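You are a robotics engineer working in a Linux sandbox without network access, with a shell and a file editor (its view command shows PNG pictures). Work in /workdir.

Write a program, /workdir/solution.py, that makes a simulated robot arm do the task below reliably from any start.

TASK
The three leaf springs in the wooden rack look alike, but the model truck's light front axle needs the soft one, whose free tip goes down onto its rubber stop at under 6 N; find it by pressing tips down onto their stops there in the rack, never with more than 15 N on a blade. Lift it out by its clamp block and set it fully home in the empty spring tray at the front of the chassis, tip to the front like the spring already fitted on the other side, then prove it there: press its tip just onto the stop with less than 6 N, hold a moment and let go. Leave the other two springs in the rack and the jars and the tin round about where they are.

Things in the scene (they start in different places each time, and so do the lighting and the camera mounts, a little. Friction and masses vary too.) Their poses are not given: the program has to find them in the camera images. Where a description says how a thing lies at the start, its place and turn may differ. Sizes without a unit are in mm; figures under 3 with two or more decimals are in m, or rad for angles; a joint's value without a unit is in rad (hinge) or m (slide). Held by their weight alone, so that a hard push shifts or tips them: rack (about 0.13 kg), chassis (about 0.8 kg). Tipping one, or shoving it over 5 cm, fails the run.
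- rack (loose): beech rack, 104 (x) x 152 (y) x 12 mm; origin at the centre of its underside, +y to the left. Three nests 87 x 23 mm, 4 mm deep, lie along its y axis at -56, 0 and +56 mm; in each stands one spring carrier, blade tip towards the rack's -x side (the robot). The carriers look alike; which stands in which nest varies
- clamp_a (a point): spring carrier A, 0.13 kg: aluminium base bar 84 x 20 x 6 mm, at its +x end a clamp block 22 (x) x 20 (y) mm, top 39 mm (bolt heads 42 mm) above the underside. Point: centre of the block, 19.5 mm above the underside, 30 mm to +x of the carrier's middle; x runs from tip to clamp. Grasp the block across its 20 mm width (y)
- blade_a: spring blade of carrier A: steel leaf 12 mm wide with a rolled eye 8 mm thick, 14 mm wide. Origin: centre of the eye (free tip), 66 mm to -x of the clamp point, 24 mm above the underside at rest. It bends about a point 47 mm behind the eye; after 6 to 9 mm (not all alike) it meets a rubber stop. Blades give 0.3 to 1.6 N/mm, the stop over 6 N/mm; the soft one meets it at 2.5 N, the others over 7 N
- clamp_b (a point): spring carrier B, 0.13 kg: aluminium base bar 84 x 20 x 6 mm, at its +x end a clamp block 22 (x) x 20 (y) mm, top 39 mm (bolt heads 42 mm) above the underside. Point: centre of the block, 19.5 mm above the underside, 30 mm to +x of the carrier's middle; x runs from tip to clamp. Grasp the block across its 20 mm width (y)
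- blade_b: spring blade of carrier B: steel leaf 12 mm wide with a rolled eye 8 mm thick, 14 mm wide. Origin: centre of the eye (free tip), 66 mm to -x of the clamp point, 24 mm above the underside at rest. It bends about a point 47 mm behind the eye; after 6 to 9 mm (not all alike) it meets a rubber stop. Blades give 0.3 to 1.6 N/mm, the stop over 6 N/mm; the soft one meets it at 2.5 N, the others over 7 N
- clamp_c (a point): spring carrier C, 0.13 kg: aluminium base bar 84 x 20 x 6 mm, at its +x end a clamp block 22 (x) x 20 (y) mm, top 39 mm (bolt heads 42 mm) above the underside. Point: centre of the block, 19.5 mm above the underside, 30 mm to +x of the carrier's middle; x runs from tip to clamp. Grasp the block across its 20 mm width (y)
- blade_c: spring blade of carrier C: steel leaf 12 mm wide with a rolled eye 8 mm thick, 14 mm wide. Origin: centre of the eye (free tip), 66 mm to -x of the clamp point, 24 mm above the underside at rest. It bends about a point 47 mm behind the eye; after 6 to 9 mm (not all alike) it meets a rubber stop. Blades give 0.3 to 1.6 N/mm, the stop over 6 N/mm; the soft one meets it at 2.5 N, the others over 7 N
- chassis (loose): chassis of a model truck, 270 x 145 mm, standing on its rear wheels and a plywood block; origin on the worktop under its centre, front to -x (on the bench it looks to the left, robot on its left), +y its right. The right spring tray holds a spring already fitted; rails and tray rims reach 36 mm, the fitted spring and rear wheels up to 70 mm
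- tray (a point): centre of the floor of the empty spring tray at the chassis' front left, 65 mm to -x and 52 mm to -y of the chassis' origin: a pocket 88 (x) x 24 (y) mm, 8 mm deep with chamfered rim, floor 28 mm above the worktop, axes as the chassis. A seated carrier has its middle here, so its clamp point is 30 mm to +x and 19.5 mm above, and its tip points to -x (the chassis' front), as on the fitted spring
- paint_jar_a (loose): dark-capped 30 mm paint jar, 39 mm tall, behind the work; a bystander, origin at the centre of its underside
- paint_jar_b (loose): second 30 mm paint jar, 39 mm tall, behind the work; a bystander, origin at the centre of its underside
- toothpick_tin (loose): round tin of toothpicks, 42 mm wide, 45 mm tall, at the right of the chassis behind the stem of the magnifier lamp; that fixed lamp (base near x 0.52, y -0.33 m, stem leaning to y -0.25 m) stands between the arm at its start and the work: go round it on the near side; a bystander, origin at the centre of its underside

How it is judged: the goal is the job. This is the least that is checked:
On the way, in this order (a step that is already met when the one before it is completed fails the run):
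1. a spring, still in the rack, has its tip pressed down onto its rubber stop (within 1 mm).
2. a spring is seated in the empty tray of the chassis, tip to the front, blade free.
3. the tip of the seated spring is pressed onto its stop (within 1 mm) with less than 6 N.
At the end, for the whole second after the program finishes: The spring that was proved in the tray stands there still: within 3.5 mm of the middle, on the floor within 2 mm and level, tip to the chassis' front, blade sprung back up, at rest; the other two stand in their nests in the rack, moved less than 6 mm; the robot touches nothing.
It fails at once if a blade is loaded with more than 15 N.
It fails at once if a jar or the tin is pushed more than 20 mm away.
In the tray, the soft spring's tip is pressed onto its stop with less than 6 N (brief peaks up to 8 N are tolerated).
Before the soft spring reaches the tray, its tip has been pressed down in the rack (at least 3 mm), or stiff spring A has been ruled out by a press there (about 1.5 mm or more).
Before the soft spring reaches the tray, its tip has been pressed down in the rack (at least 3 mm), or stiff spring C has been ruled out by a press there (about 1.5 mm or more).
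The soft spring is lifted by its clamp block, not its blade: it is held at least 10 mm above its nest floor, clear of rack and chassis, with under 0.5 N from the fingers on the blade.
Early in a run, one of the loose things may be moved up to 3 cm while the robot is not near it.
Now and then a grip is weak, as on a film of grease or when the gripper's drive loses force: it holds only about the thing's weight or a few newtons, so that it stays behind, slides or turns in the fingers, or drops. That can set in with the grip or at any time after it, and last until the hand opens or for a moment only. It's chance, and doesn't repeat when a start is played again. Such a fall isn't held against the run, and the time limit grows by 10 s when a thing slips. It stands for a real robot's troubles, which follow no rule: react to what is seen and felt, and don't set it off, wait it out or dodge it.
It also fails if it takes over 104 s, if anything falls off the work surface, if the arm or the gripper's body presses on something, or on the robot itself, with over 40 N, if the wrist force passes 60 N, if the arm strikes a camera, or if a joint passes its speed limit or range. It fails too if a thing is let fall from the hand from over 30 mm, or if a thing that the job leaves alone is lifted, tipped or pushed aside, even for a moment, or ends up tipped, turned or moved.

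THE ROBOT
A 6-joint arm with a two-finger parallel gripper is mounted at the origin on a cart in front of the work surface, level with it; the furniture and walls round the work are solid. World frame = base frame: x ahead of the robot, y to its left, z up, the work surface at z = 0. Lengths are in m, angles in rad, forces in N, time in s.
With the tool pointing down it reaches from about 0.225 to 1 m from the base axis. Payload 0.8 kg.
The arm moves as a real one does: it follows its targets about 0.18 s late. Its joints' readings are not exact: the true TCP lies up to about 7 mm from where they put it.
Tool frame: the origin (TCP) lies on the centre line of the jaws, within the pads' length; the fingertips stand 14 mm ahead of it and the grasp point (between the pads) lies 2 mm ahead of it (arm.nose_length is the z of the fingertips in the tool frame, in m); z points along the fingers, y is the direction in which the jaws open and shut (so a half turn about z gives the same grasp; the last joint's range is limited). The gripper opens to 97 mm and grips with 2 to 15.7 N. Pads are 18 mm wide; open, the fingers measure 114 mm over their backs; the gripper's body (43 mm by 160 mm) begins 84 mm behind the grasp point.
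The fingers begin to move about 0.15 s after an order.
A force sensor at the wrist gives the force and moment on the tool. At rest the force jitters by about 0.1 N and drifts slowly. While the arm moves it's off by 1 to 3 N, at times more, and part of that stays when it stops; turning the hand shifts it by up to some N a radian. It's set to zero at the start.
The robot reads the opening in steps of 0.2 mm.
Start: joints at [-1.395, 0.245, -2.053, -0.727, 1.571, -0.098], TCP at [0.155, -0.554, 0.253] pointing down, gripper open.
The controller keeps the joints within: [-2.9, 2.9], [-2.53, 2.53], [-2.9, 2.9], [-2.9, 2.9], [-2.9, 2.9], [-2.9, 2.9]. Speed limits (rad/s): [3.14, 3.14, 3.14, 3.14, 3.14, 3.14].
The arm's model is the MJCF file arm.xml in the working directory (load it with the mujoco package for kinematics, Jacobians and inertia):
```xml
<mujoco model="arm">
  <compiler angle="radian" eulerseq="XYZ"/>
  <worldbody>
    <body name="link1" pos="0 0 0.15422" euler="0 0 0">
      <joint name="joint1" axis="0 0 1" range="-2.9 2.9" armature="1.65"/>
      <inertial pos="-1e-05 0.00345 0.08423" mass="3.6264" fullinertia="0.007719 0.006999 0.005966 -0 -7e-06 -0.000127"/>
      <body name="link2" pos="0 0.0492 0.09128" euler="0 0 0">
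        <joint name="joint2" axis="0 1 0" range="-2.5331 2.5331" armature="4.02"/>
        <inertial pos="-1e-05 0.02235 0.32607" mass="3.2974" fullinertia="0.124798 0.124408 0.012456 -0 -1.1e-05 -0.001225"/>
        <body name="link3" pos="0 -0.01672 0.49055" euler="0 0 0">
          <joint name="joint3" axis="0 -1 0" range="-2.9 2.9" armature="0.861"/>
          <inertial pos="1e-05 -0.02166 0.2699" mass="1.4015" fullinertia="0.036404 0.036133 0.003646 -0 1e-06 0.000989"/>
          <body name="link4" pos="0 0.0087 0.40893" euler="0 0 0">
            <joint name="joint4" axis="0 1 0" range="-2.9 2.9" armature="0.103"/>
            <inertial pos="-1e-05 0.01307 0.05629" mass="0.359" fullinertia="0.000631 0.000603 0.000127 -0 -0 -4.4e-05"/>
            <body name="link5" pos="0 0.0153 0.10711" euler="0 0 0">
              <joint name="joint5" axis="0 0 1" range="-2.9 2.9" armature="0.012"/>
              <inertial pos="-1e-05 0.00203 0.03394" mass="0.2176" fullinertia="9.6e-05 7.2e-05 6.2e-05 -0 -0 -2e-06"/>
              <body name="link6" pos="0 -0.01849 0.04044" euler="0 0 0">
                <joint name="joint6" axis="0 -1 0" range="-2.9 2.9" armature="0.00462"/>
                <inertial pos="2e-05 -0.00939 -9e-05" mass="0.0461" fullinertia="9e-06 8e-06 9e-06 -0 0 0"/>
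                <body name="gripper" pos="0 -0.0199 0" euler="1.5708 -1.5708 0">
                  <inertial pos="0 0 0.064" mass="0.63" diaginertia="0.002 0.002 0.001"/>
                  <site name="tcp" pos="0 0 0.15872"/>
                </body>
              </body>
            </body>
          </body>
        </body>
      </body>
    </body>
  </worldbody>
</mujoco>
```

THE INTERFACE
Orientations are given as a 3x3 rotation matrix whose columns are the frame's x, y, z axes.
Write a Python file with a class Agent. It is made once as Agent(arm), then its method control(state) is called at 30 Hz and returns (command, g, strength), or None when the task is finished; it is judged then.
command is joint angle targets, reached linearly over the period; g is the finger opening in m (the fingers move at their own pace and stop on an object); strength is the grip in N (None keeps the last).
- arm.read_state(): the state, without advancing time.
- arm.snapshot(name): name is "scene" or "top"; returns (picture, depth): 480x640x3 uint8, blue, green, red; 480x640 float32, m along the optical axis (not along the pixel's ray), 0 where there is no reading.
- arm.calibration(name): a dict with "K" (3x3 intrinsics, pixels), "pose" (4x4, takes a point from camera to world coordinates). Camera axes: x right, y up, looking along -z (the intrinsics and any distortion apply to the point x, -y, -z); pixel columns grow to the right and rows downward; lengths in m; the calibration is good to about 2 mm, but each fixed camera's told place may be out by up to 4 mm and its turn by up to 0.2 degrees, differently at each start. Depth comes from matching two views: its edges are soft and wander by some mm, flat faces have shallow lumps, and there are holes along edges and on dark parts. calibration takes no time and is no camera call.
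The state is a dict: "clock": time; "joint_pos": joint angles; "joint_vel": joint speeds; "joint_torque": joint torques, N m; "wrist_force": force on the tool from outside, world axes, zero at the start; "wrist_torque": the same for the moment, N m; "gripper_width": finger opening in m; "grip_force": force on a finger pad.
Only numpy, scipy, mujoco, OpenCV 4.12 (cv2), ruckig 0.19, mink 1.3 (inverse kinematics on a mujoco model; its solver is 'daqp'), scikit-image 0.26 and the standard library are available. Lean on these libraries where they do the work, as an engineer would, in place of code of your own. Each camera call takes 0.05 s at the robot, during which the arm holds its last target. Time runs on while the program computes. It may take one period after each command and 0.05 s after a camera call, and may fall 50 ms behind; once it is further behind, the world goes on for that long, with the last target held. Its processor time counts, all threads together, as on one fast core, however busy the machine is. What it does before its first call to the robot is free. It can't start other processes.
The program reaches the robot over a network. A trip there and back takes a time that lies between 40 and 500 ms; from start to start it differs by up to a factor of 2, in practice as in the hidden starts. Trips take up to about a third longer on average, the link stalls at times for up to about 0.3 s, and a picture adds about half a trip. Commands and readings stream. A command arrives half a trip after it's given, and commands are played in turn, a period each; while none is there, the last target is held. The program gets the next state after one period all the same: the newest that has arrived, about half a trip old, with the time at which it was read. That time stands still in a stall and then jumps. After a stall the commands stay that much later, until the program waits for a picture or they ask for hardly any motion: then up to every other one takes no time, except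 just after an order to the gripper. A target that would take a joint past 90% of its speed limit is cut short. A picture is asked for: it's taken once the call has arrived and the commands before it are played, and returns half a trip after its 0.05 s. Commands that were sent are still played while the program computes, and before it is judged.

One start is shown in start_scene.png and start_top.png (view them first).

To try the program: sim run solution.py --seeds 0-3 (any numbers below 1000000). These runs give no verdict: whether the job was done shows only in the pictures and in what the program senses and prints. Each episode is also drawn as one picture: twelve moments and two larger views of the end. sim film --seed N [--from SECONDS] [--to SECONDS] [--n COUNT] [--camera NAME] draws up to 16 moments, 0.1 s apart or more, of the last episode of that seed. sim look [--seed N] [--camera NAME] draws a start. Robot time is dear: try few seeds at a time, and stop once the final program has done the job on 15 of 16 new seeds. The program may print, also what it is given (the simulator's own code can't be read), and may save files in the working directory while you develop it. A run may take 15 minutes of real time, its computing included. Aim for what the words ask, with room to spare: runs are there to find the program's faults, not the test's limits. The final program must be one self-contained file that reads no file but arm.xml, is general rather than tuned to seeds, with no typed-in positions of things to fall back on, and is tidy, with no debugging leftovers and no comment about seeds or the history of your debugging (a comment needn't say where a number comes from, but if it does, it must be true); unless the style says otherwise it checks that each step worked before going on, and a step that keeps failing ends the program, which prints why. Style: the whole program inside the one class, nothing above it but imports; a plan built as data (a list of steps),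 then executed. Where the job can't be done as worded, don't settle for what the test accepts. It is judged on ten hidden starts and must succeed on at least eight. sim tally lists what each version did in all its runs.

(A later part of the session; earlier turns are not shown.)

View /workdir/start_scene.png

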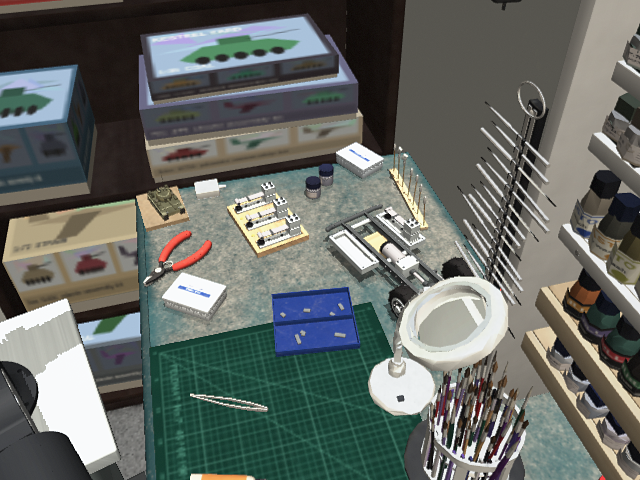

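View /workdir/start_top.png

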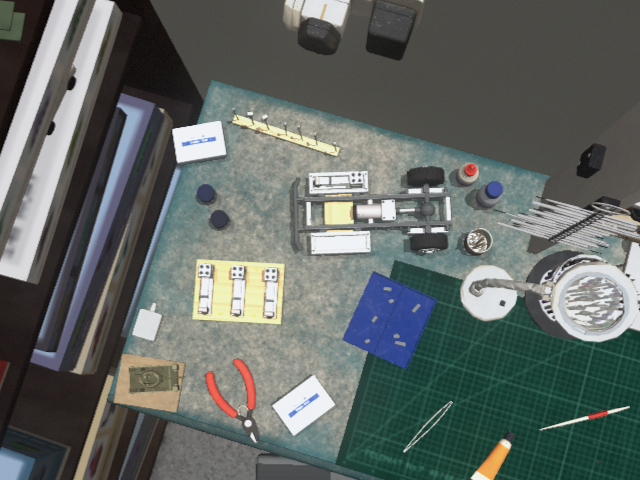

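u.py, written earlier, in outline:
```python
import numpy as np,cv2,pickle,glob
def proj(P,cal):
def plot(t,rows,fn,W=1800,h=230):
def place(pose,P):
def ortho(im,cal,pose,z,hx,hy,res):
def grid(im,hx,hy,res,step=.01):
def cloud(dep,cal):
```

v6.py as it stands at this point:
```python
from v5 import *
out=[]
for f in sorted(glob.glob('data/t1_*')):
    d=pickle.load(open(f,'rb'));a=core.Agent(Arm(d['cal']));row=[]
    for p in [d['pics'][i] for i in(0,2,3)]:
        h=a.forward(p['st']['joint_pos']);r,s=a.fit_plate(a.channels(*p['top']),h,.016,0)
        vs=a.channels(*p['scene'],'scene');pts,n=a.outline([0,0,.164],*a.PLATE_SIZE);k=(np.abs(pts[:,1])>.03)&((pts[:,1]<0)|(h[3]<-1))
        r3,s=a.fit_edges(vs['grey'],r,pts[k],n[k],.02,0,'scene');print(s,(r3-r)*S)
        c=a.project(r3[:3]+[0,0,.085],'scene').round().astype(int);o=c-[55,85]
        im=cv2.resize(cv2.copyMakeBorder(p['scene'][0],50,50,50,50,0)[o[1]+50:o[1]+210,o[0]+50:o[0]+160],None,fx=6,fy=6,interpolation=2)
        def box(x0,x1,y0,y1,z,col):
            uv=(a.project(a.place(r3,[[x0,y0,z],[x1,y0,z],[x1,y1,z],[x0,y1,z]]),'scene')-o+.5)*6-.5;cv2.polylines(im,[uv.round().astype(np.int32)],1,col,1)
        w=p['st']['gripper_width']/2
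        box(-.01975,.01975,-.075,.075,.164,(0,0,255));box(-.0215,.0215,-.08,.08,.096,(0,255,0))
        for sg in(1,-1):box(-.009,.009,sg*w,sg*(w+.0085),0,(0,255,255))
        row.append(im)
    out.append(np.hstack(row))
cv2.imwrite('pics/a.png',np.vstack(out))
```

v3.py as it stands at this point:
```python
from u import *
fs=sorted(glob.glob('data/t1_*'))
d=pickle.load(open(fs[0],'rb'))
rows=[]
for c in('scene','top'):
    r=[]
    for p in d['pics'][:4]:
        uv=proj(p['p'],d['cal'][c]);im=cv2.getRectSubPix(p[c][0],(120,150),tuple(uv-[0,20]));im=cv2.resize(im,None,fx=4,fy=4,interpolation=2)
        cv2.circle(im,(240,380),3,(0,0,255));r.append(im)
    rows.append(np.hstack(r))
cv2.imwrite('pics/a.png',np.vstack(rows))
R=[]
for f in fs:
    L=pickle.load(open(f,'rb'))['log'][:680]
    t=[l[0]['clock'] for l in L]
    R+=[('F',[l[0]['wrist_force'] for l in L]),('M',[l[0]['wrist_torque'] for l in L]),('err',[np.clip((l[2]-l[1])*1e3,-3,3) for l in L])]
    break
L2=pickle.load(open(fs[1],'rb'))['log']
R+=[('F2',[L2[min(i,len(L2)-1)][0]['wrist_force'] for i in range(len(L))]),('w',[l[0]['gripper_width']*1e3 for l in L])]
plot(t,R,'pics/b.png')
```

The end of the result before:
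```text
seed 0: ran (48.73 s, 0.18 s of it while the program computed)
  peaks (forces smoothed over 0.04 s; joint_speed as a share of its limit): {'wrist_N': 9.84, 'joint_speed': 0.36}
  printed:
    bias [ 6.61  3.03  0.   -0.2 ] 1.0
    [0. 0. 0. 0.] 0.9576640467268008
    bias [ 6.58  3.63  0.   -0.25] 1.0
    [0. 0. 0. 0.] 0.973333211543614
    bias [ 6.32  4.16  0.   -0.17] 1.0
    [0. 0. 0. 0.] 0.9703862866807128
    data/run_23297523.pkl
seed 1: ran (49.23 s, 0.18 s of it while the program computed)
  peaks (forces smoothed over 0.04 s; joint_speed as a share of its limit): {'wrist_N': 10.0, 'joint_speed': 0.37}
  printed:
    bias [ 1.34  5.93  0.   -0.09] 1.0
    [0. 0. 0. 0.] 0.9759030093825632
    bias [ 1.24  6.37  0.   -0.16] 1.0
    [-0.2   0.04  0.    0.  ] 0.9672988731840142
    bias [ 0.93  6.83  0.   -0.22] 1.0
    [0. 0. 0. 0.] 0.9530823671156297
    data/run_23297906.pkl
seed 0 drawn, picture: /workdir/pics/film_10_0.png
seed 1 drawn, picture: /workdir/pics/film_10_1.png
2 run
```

```bash
cd /workdir; cat > pl.py <<'E'
from u import *
import sys
# force against depth for each tagged stroke
fs=sys.argv[1:];rows=[]
for f in fs:
    L=pickle.load(open(f,'rb'))['log'];segs=[];cur=None
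    for l in L:
        if l['tag']=='press':
            if cur is None:cur=[];segs.append(cur)
            cur.append(l)
        else:cur=None
    row=[]
    for s in segs[:4]:
        im=np.full((400,480,3),255,np.uint8);f0=np.mean([l['st']['wrist_force'] for l in s[:6]],0);z0=s[0]['hand'][2]
        for k in range(0,15):cv2.line(im,(0,360-k*25),(480,360-k*25),(220,220,220));cv2.putText(im,str(k),(0,360-k*25),0,.35,0)
        for k in range(0,23):cv2.line(im,(20+k*20,0),(20+k*20,400),(220,220,220));cv2.putText(im,str(k),(20+k*20,395),0,.3,0)
        for key,col in(('target',(255,200,150)),('hand',(0,0,200))):
            P=np.array([[20+(z0-l[key][2])*2e4,360-25*(l['st']['wrist_force']-f0)[2]] for l in s]);cv2.polylines(im,[P.astype(np.int32)],0,col,1,16)
        P=np.array([[20+(z0-l['hand'][2])*2e4,360-25*np.linalg.norm((l['st']['wrist_force']-f0)[:2])] for l in s]);cv2.polylines(im,[P.astype(np.int32)],0,(0,170,0),1,16)
        cv2.putText(im,'%s z0 %.1f t %.1f-%.1f'%(f[-8:],z0*1e3,s[0]['st']['clock'],s[-1]['st']['clock']),(30,15),0,.5,0);row.append(im)
    rows.append(np.hstack(row+[np.zeros((400,480,3),np.uint8)]*(4-len(row))))
cv2.imwrite('pics/a.png',np.vstack(rows))
L=pickle.load(open(fs[0],'rb'))['log']
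plot([l['st']['clock'] for l in L],[('F',[l['st']['wrist_force'] for l in L]),('M',[l['st']['wrist_torque'] for l in L]),('err',[np.clip((l['hand']-l['target'])[:3]*1e3,-2,2) for l in L]),('z',[min(l['hand'][2]*1e3,100) for l in L]),('w,grip',[[min(40,l['st']['gripper_width']*1e3),l['st']['grip_force']] for l in L])],'pics/b.png')
E
python pl.py data/run_*
```

View /workdir/pics/a.png

View /workdir/pics/b.png

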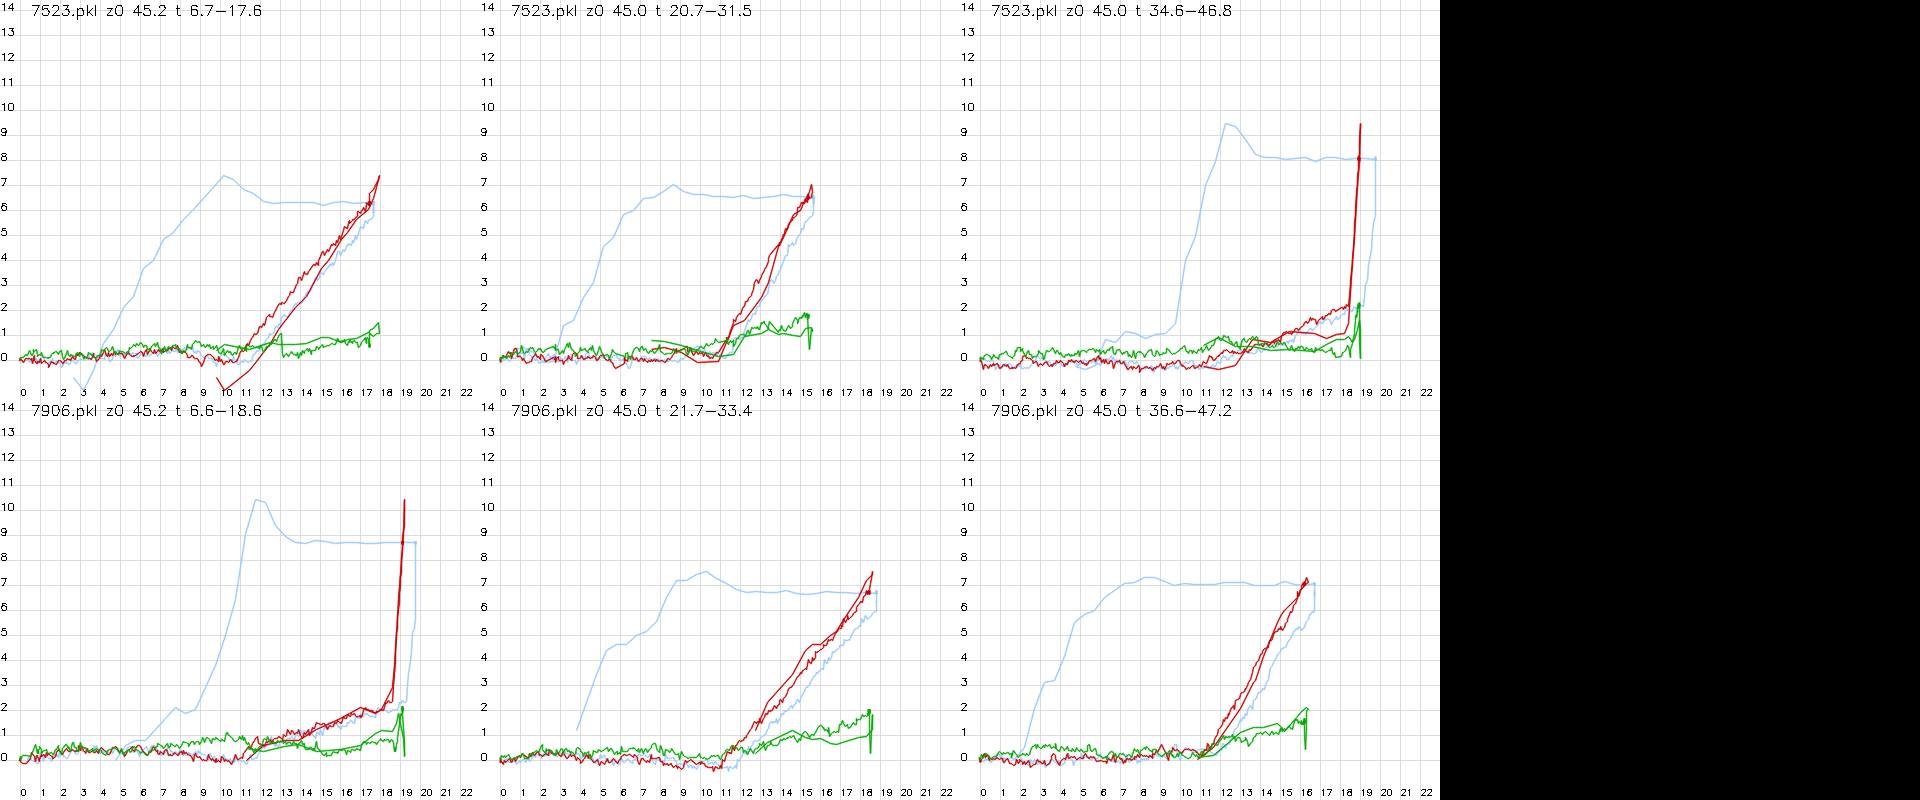

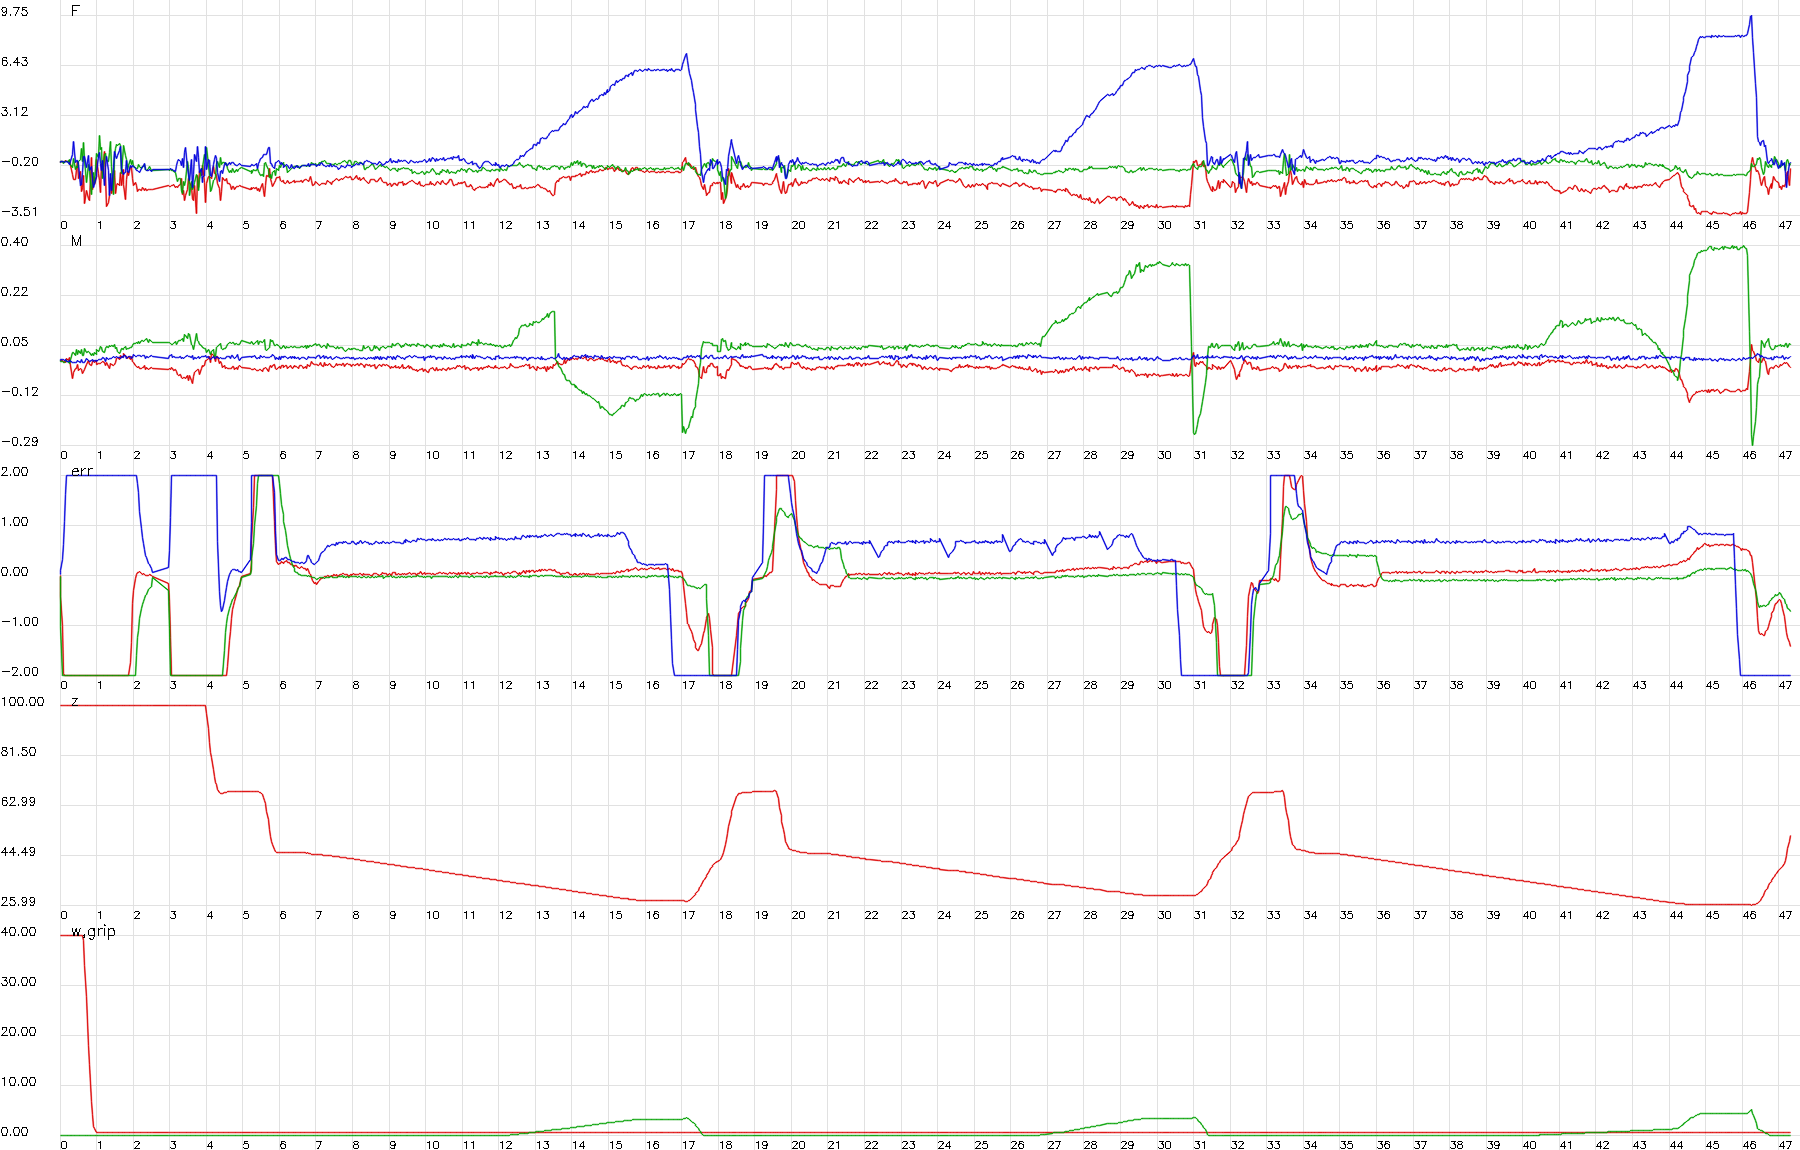

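```bash
cd /workdir; cat > v7.py <<'E'
from u import *
for f in sorted(glob.glob('data/run_*')):
    L=pickle.load(open(f,'rb'))['log']
    g=np.array([l['st']['grip_force'] for l in L]);k=np.nonzero(g>0)[0]
    i=np.argmax(g);
    for l in L[i-175:i+12:3]:print('%.2f z %.2f tgt %.2f grip %.3f'%(l['st']['clock'],l['hand'][2]*1e3,l['target'][2]*1e3,l['st']['grip_force']),np.round(l['st']['wrist_force'],2),l['st']['gripper_width'])
    print(np.histogram(np.diff([l['st']['clock'] for l in L]),[-1,.001,.02,.045,.07,.1,.2,.3,1])[0])
E
python v7.py
```

```text
40.42 z 34.05 tgt 33.40 grip 0.000 [-1.37 -0.09  0.1 ] 0.00045300000000000006
40.51 z 33.88 tgt 33.20 grip 0.016 [-1.38 -0.17  0.13] 0.00045300000000000006
40.62 z 33.69 tgt 33.00 grip 0.052 [-1.4   0.13  0.13] 0.00045300000000000006
40.73 z 33.44 tgt 32.80 grip 0.089 [-1.58 -0.01  0.39] 0.00045300000000000006
40.83 z 33.26 tgt 32.60 grip 0.123 [-1.77  0.17  0.29] 0.00045300000000000006
40.91 z 33.10 tgt 32.40 grip 0.152 [-1.88  0.12  0.42] 0.00045300000000000006
41.02 z 32.90 tgt 32.20 grip 0.185 [-1.89  0.04  0.55] 0.00045300000000000006
41.10 z 32.70 tgt 32.00 grip 0.210 [-1.99  0.07  0.69] 0.00045300000000000006
41.23 z 32.46 tgt 31.80 grip 0.251 [-1.8   0.05  0.6 ] 0.00045300000000000006
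41.32 z 32.29 tgt 31.60 grip 0.280 [-1.66  0.03  0.63] 0.00045300000000000006
41.42 z 32.10 tgt 31.40 grip 0.310 [-1.59 -0.02  0.53] 0.00045300000000000006
41.52 z 31.89 tgt 31.20 grip 0.344 [-1.86  0.08  0.59] 0.00045300000000000006
41.62 z 31.69 tgt 31.00 grip 0.374 [-1.76  0.04  0.61] 0.00045300000000000006
41.72 z 31.49 tgt 30.80 grip 0.407 [-1.83  0.15  0.67] 0.00045300000000000006
41.80 z 31.33 tgt 30.60 grip 0.434 [-1.96 -0.01  0.91] 0.00045300000000000006
41.92 z 31.10 tgt 30.40 grip 0.470 [-1.81 -0.19  0.91] 0.00045300000000000006
42.02 z 30.90 tgt 30.20 grip 0.505 [-1.81 -0.07  0.84] 0.00045300000000000006
42.12 z 30.67 tgt 30.00 grip 0.537 [-1.76 -0.2   0.93] 0.00045300000000000006
42.23 z 30.50 tgt 29.80 grip 0.569 [-1.57 -0.06  0.95] 0.00045300000000000006
42.30 z 30.31 tgt 29.60 grip 0.593 [-1.72 -0.36  0.94] 0.00045300000000000006
42.42 z 30.09 tgt 29.40 grip 0.633 [-1.87 -0.29  1.11] 0.00045300000000000006
42.52 z 29.91 tgt 29.20 grip 0.663 [-1.86 -0.33  1.31] 0.00045300000000000006
42.62 z 29.72 tgt 29.00 grip 0.694 [-1.78 -0.34  1.41] 0.00045300000000000006
42.72 z 29.51 tgt 28.80 grip 0.726 [-1.7  -0.34  1.37] 0.00045300000000000006
42.83 z 29.30 tgt 28.60 grip 0.761 [-1.45 -0.16  1.44] 0.00045300000000000006
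42.92 z 29.10 tgt 28.40 grip 0.793 [-1.77 -0.34  1.46] 0.00045300000000000006
43.02 z 28.92 tgt 28.20 grip 0.823 [-1.73 -0.24  1.63] 0.00045300000000000006
43.12 z 28.72 tgt 28.00 grip 0.856 [-1.74 -0.35  1.81] 0.00045300000000000006
43.23 z 28.50 tgt 27.80 grip 0.891 [-1.64 -0.32  1.97] 0.00045300000000000006
43.33 z 28.31 tgt 27.60 grip 0.924 [-1.47 -0.26  1.91] 0.00045300000000000006
43.42 z 28.15 tgt 27.40 grip 0.955 [-1.57 -0.19  1.79] 0.00045300000000000006
43.52 z 27.91 tgt 27.20 grip 0.992 [-1.56 -0.18  2.03] 0.00045300000000000006
43.62 z 27.75 tgt 27.00 grip 1.024 [-1.37 -0.18  2.04] 0.00045300000000000006
43.72 z 27.52 tgt 26.80 grip 1.059 [-1.62 -0.29  2.08] 0.00045300000000000006
43.81 z 27.38 tgt 26.60 grip 1.092 [-1.39 -0.27  2.29] 0.00045300000000000006
43.88 z 27.24 tgt 26.40 grip 1.116 [-1.21 -0.35  2.24] 0.00045300000000000006
44.02 z 26.96 tgt 26.33 grip 1.168 [-1.13 -0.49  2.4 ] 0.00045300000000000006
44.12 z 26.79 tgt 26.13 grip 1.201 [-0.91 -0.47  2.42] 0.00045300000000000006
44.23 z 26.63 tgt 25.93 grip 1.236 [-0.67 -0.44  2.45] 0.00045300000000000006
44.32 z 26.51 tgt 25.73 grip 1.736 [-1.3  -0.53  3.31] 0.00045300000000000006
44.41 z 26.41 tgt 25.53 grip 2.270 [-1.96 -0.72  4.26] 0.00045300000000000006
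44.52 z 26.30 tgt 25.33 grip 2.967 [-2.34 -0.81  5.74] 0.00045300000000000006
44.62 z 26.22 tgt 25.27 grip 3.464 [-2.92 -1.1   6.91] 0.00045300000000000006
44.72 z 26.17 tgt 25.27 grip 3.817 [-3.11 -0.82  7.4 ] 0.00045300000000000006
44.82 z 26.08 tgt 25.27 grip 4.142 [-3.33 -0.77  8.15] 0.00045300000000000006
44.92 z 26.08 tgt 25.27 grip 4.250 [-3.3  -0.73  8.3 ] 0.00045300000000000006
45.02 z 26.11 tgt 25.27 grip 4.263 [-3.29 -0.8   8.32] 0.00045300000000000006
45.11 z 26.10 tgt 25.27 grip 4.275 [-3.4  -0.78  8.33] 0.00045300000000000006
45.23 z 26.08 tgt 25.27 grip 4.278 [-3.29 -0.9   8.34] 0.00045300000000000006
45.32 z 26.07 tgt 25.27 grip 4.280 [-3.4  -0.78  8.24] 0.00045300000000000006
45.42 z 26.08 tgt 25.27 grip 4.281 [-3.42 -0.84  8.35] 0.00045300000000000006
45.52 z 26.07 tgt 25.27 grip 4.281 [-3.38 -0.86  8.34] 0.00045300000000000006
45.56 z 26.08 tgt 25.27 grip 4.281 [-3.41 -0.89  8.34] 0.00045300000000000006
45.73 z 26.09 tgt 25.27 grip 4.280 [-3.38 -0.89  8.33] 0.00045300000000000006
45.83 z 26.07 tgt 26.27 grip 4.280 [-3.35 -0.87  8.36] 0.00045300000000000006
45.92 z 26.07 tgt 27.77 grip 4.280 [-3.42 -0.83  8.37] 0.00045300000000000006
46.02 z 26.09 tgt 29.27 grip 4.280 [-3.34 -0.84  8.36] 0.00045300000000000006
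46.12 z 26.09 tgt 30.77 grip 4.280 [-3.44 -0.89  8.39] 0.00045300000000000006
46.22 z 25.99 tgt 32.27 grip 4.875 [-1.18 -0.47  9.63] 0.00045300000000000006
46.32 z 26.16 tgt 33.77 grip 3.874 [-0.02 -0.26  7.26] 0.00045300000000000006
46.42 z 26.58 tgt 35.27 grip 1.305 [-0.59  0.23  1.72] 0.00045300000000000006
46.51 z 27.69 tgt 36.77 grip 0.993 [-1.28  0.18  1.12] 0.00045300000000000006
46.62 z 30.49 tgt 38.27 grip 0.509 [-0.96 -0.66  1.  ] 0.00045300000000000006
[  58  111 1098  103    5    6    8    1]
12.25 z 34.39 tgt 33.67 grip 0.000 [0.69 0.84 0.05] 0.00045300000000000006
12.36 z 34.19 tgt 33.47 grip 0.000 [0.67 0.73 0.11] 0.00045300000000000006
12.44 z 34.02 tgt 33.27 grip 0.000 [0.63 0.6  0.3 ] 0.00045300000000000006
12.55 z 33.81 tgt 33.07 grip 0.034 [0.55 0.81 0.55] 0.00045300000000000006
12.66 z 33.61 tgt 32.87 grip 0.071 [0.26 0.93 0.68] 0.00045300000000000006
12.76 z 33.39 tgt 32.67 grip 0.105 [0.29 0.98 0.96] 0.00045300000000000006
12.86 z 33.11 tgt 32.47 grip 0.133 [0.65 0.99 0.56] 0.00045300000000000006
12.94 z 32.96 tgt 32.27 grip 0.161 [0.86 1.08 0.69] 0.00045300000000000006
13.05 z 32.71 tgt 32.07 grip 0.198 [0.64 0.95 0.84] 0.00045300000000000006
13.15 z 32.50 tgt 31.87 grip 0.233 [0.64 0.99 0.88] 0.00045300000000000006
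13.25 z 32.33 tgt 31.67 grip 0.268 [0.79 1.11 0.94] 0.00045300000000000006
13.36 z 32.07 tgt 31.47 grip 0.305 [0.74 1.   1.01] 0.00045300000000000006
13.44 z 31.93 tgt 31.27 grip 0.334 [0.53 0.89 1.01] 0.00045300000000000006
13.54 z 31.70 tgt 31.07 grip 0.368 [0.67 1.11 1.21] 0.00045300000000000006
13.64 z 31.52 tgt 30.87 grip 0.402 [0.69 1.07 1.05] 0.00045300000000000006
13.75 z 31.31 tgt 30.67 grip 0.438 [0.72 1.14 1.23] 0.00045300000000000006
13.84 z 31.11 tgt 30.47 grip 0.469 [0.69 1.2  0.89] 0.00045300000000000006
13.93 z 30.95 tgt 30.27 grip 0.499 [0.5  1.33 1.04] 0.00045300000000000006
14.06 z 30.67 tgt 30.07 grip 0.540 [0.58 1.27 1.14] 0.00045300000000000006
14.14 z 30.51 tgt 29.87 grip 0.568 [0.45 1.32 1.3 ] 0.00045300000000000006
14.24 z 30.33 tgt 29.67 grip 0.601 [0.52 1.4  1.49] 0.00045300000000000006
14.36 z 30.10 tgt 29.47 grip 0.639 [0.24 1.28 1.47] 0.00045300000000000006
14.45 z 29.91 tgt 29.27 grip 0.668 [0.05 1.43 1.34] 0.00045300000000000006
14.55 z 29.70 tgt 29.07 grip 0.701 [0.21 1.41 1.36] 0.00045300000000000006
14.65 z 29.51 tgt 28.87 grip 0.734 [0.36 1.28 1.52] 0.00045300000000000006
14.73 z 29.35 tgt 28.67 grip 0.761 [0.29 1.42 1.6 ] 0.00045300000000000006
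14.84 z 29.10 tgt 28.47 grip 0.796 [0.45 1.45 1.75] 0.00045300000000000006
14.95 z 28.92 tgt 28.27 grip 0.832 [0.27 1.36 1.66] 0.00045300000000000006
15.05 z 28.74 tgt 28.07 grip 0.863 [0.32 1.41 1.77] 0.00045300000000000006
15.15 z 28.51 tgt 27.87 grip 0.898 [0.32 1.   1.86] 0.00045300000000000006
15.25 z 28.32 tgt 27.67 grip 0.935 [0.49 1.21 1.74] 0.00045300000000000006
15.34 z 28.15 tgt 27.47 grip 0.965 [0.59 1.08 1.71] 0.00045300000000000006
15.45 z 27.93 tgt 27.27 grip 1.002 [0.63 1.02 2.04] 0.00045300000000000006
15.53 z 27.80 tgt 27.07 grip 1.031 [0.69 1.12 1.99] 0.00045300000000000006
15.65 z 27.55 tgt 26.87 grip 1.073 [0.69 0.97 1.94] 0.00045300000000000006
15.76 z 27.35 tgt 26.67 grip 1.111 [0.78 1.18 1.96] 0.00045300000000000006
15.84 z 27.20 tgt 26.47 grip 1.142 [0.78 0.93 2.06] 0.00045300000000000006
15.96 z 26.97 tgt 26.27 grip 1.187 [0.78 0.99 2.32] 0.00045300000000000006
16.05 z 26.78 tgt 26.07 grip 1.222 [0.67 0.92 2.3 ] 0.00045300000000000006
16.15 z 26.57 tgt 25.87 grip 1.512 [0.62 0.87 2.99] 0.00045300000000000006
16.24 z 26.47 tgt 25.67 grip 2.159 [-0.21  1.06  4.37] 0.00045300000000000006
16.33 z 26.37 tgt 25.47 grip 2.821 [-0.8   1.02  5.72] 0.00045300000000000006
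16.45 z 26.24 tgt 25.47 grip 3.504 [-1.53  1.    6.99] 0.00045300000000000006
16.56 z 26.18 tgt 25.47 grip 3.857 [-1.67  1.02  7.53] 0.00045300000000000006
16.66 z 26.15 tgt 25.47 grip 4.184 [-1.84  1.12  8.43] 0.00045300000000000006
16.75 z 26.12 tgt 25.47 grip 4.266 [-2.    1.13  8.77] 0.00045300000000000006
16.84 z 26.12 tgt 25.47 grip 4.281 [-1.9   1.05  8.62] 0.00045300000000000006
16.95 z 26.12 tgt 25.47 grip 4.298 [-2.04  1.01  8.74] 0.00045300000000000006
17.05 z 26.10 tgt 25.47 grip 4.302 [-1.97  1.06  8.76] 0.00045300000000000006
17.13 z 26.11 tgt 25.47 grip 4.302 [-2.05  1.06  8.76] 0.00045300000000000006
17.26 z 26.13 tgt 25.47 grip 4.304 [-2.04  1.02  8.71] 0.00045300000000000006
17.35 z 26.10 tgt 25.47 grip 4.303 [-1.98  1.11  8.64] 0.00045300000000000006
17.46 z 26.09 tgt 25.47 grip 4.303 [-1.96  1.06  8.77] 0.00045300000000000006
17.52 z 26.13 tgt 25.47 grip 4.304 [-1.93  1.07  8.71] 0.00045300000000000006
17.65 z 26.10 tgt 26.97 grip 4.303 [-2.    1.07  8.7 ] 0.00045300000000000006
17.76 z 26.13 tgt 28.47 grip 4.303 [-1.95  1.13  8.72] 0.00045300000000000006
17.85 z 26.12 tgt 29.97 grip 4.303 [-1.94  1.13  8.77] 0.00045300000000000006
17.93 z 26.11 tgt 31.47 grip 4.303 [-1.99  1.21  8.72] 0.00045300000000000006
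18.06 z 26.00 tgt 32.97 grip 5.072 [-0.02  1.17 10.34] 0.00045300000000000006
18.15 z 26.30 tgt 34.47 grip 3.109 [1.86 0.86 6.45] 0.00045300000000000006
18.24 z 26.64 tgt 35.97 grip 1.228 [1.1  0.85 2.93] 0.00045300000000000006
18.34 z 28.22 tgt 37.47 grip 0.900 [0.57 1.04 2.13] 0.00045300000000000006
18.46 z 31.34 tgt 38.97 grip 0.378 [-0.3  0.8  0.8] 0.00045300000000000006
[  20  112 1128  128    3    3    1    3]
```

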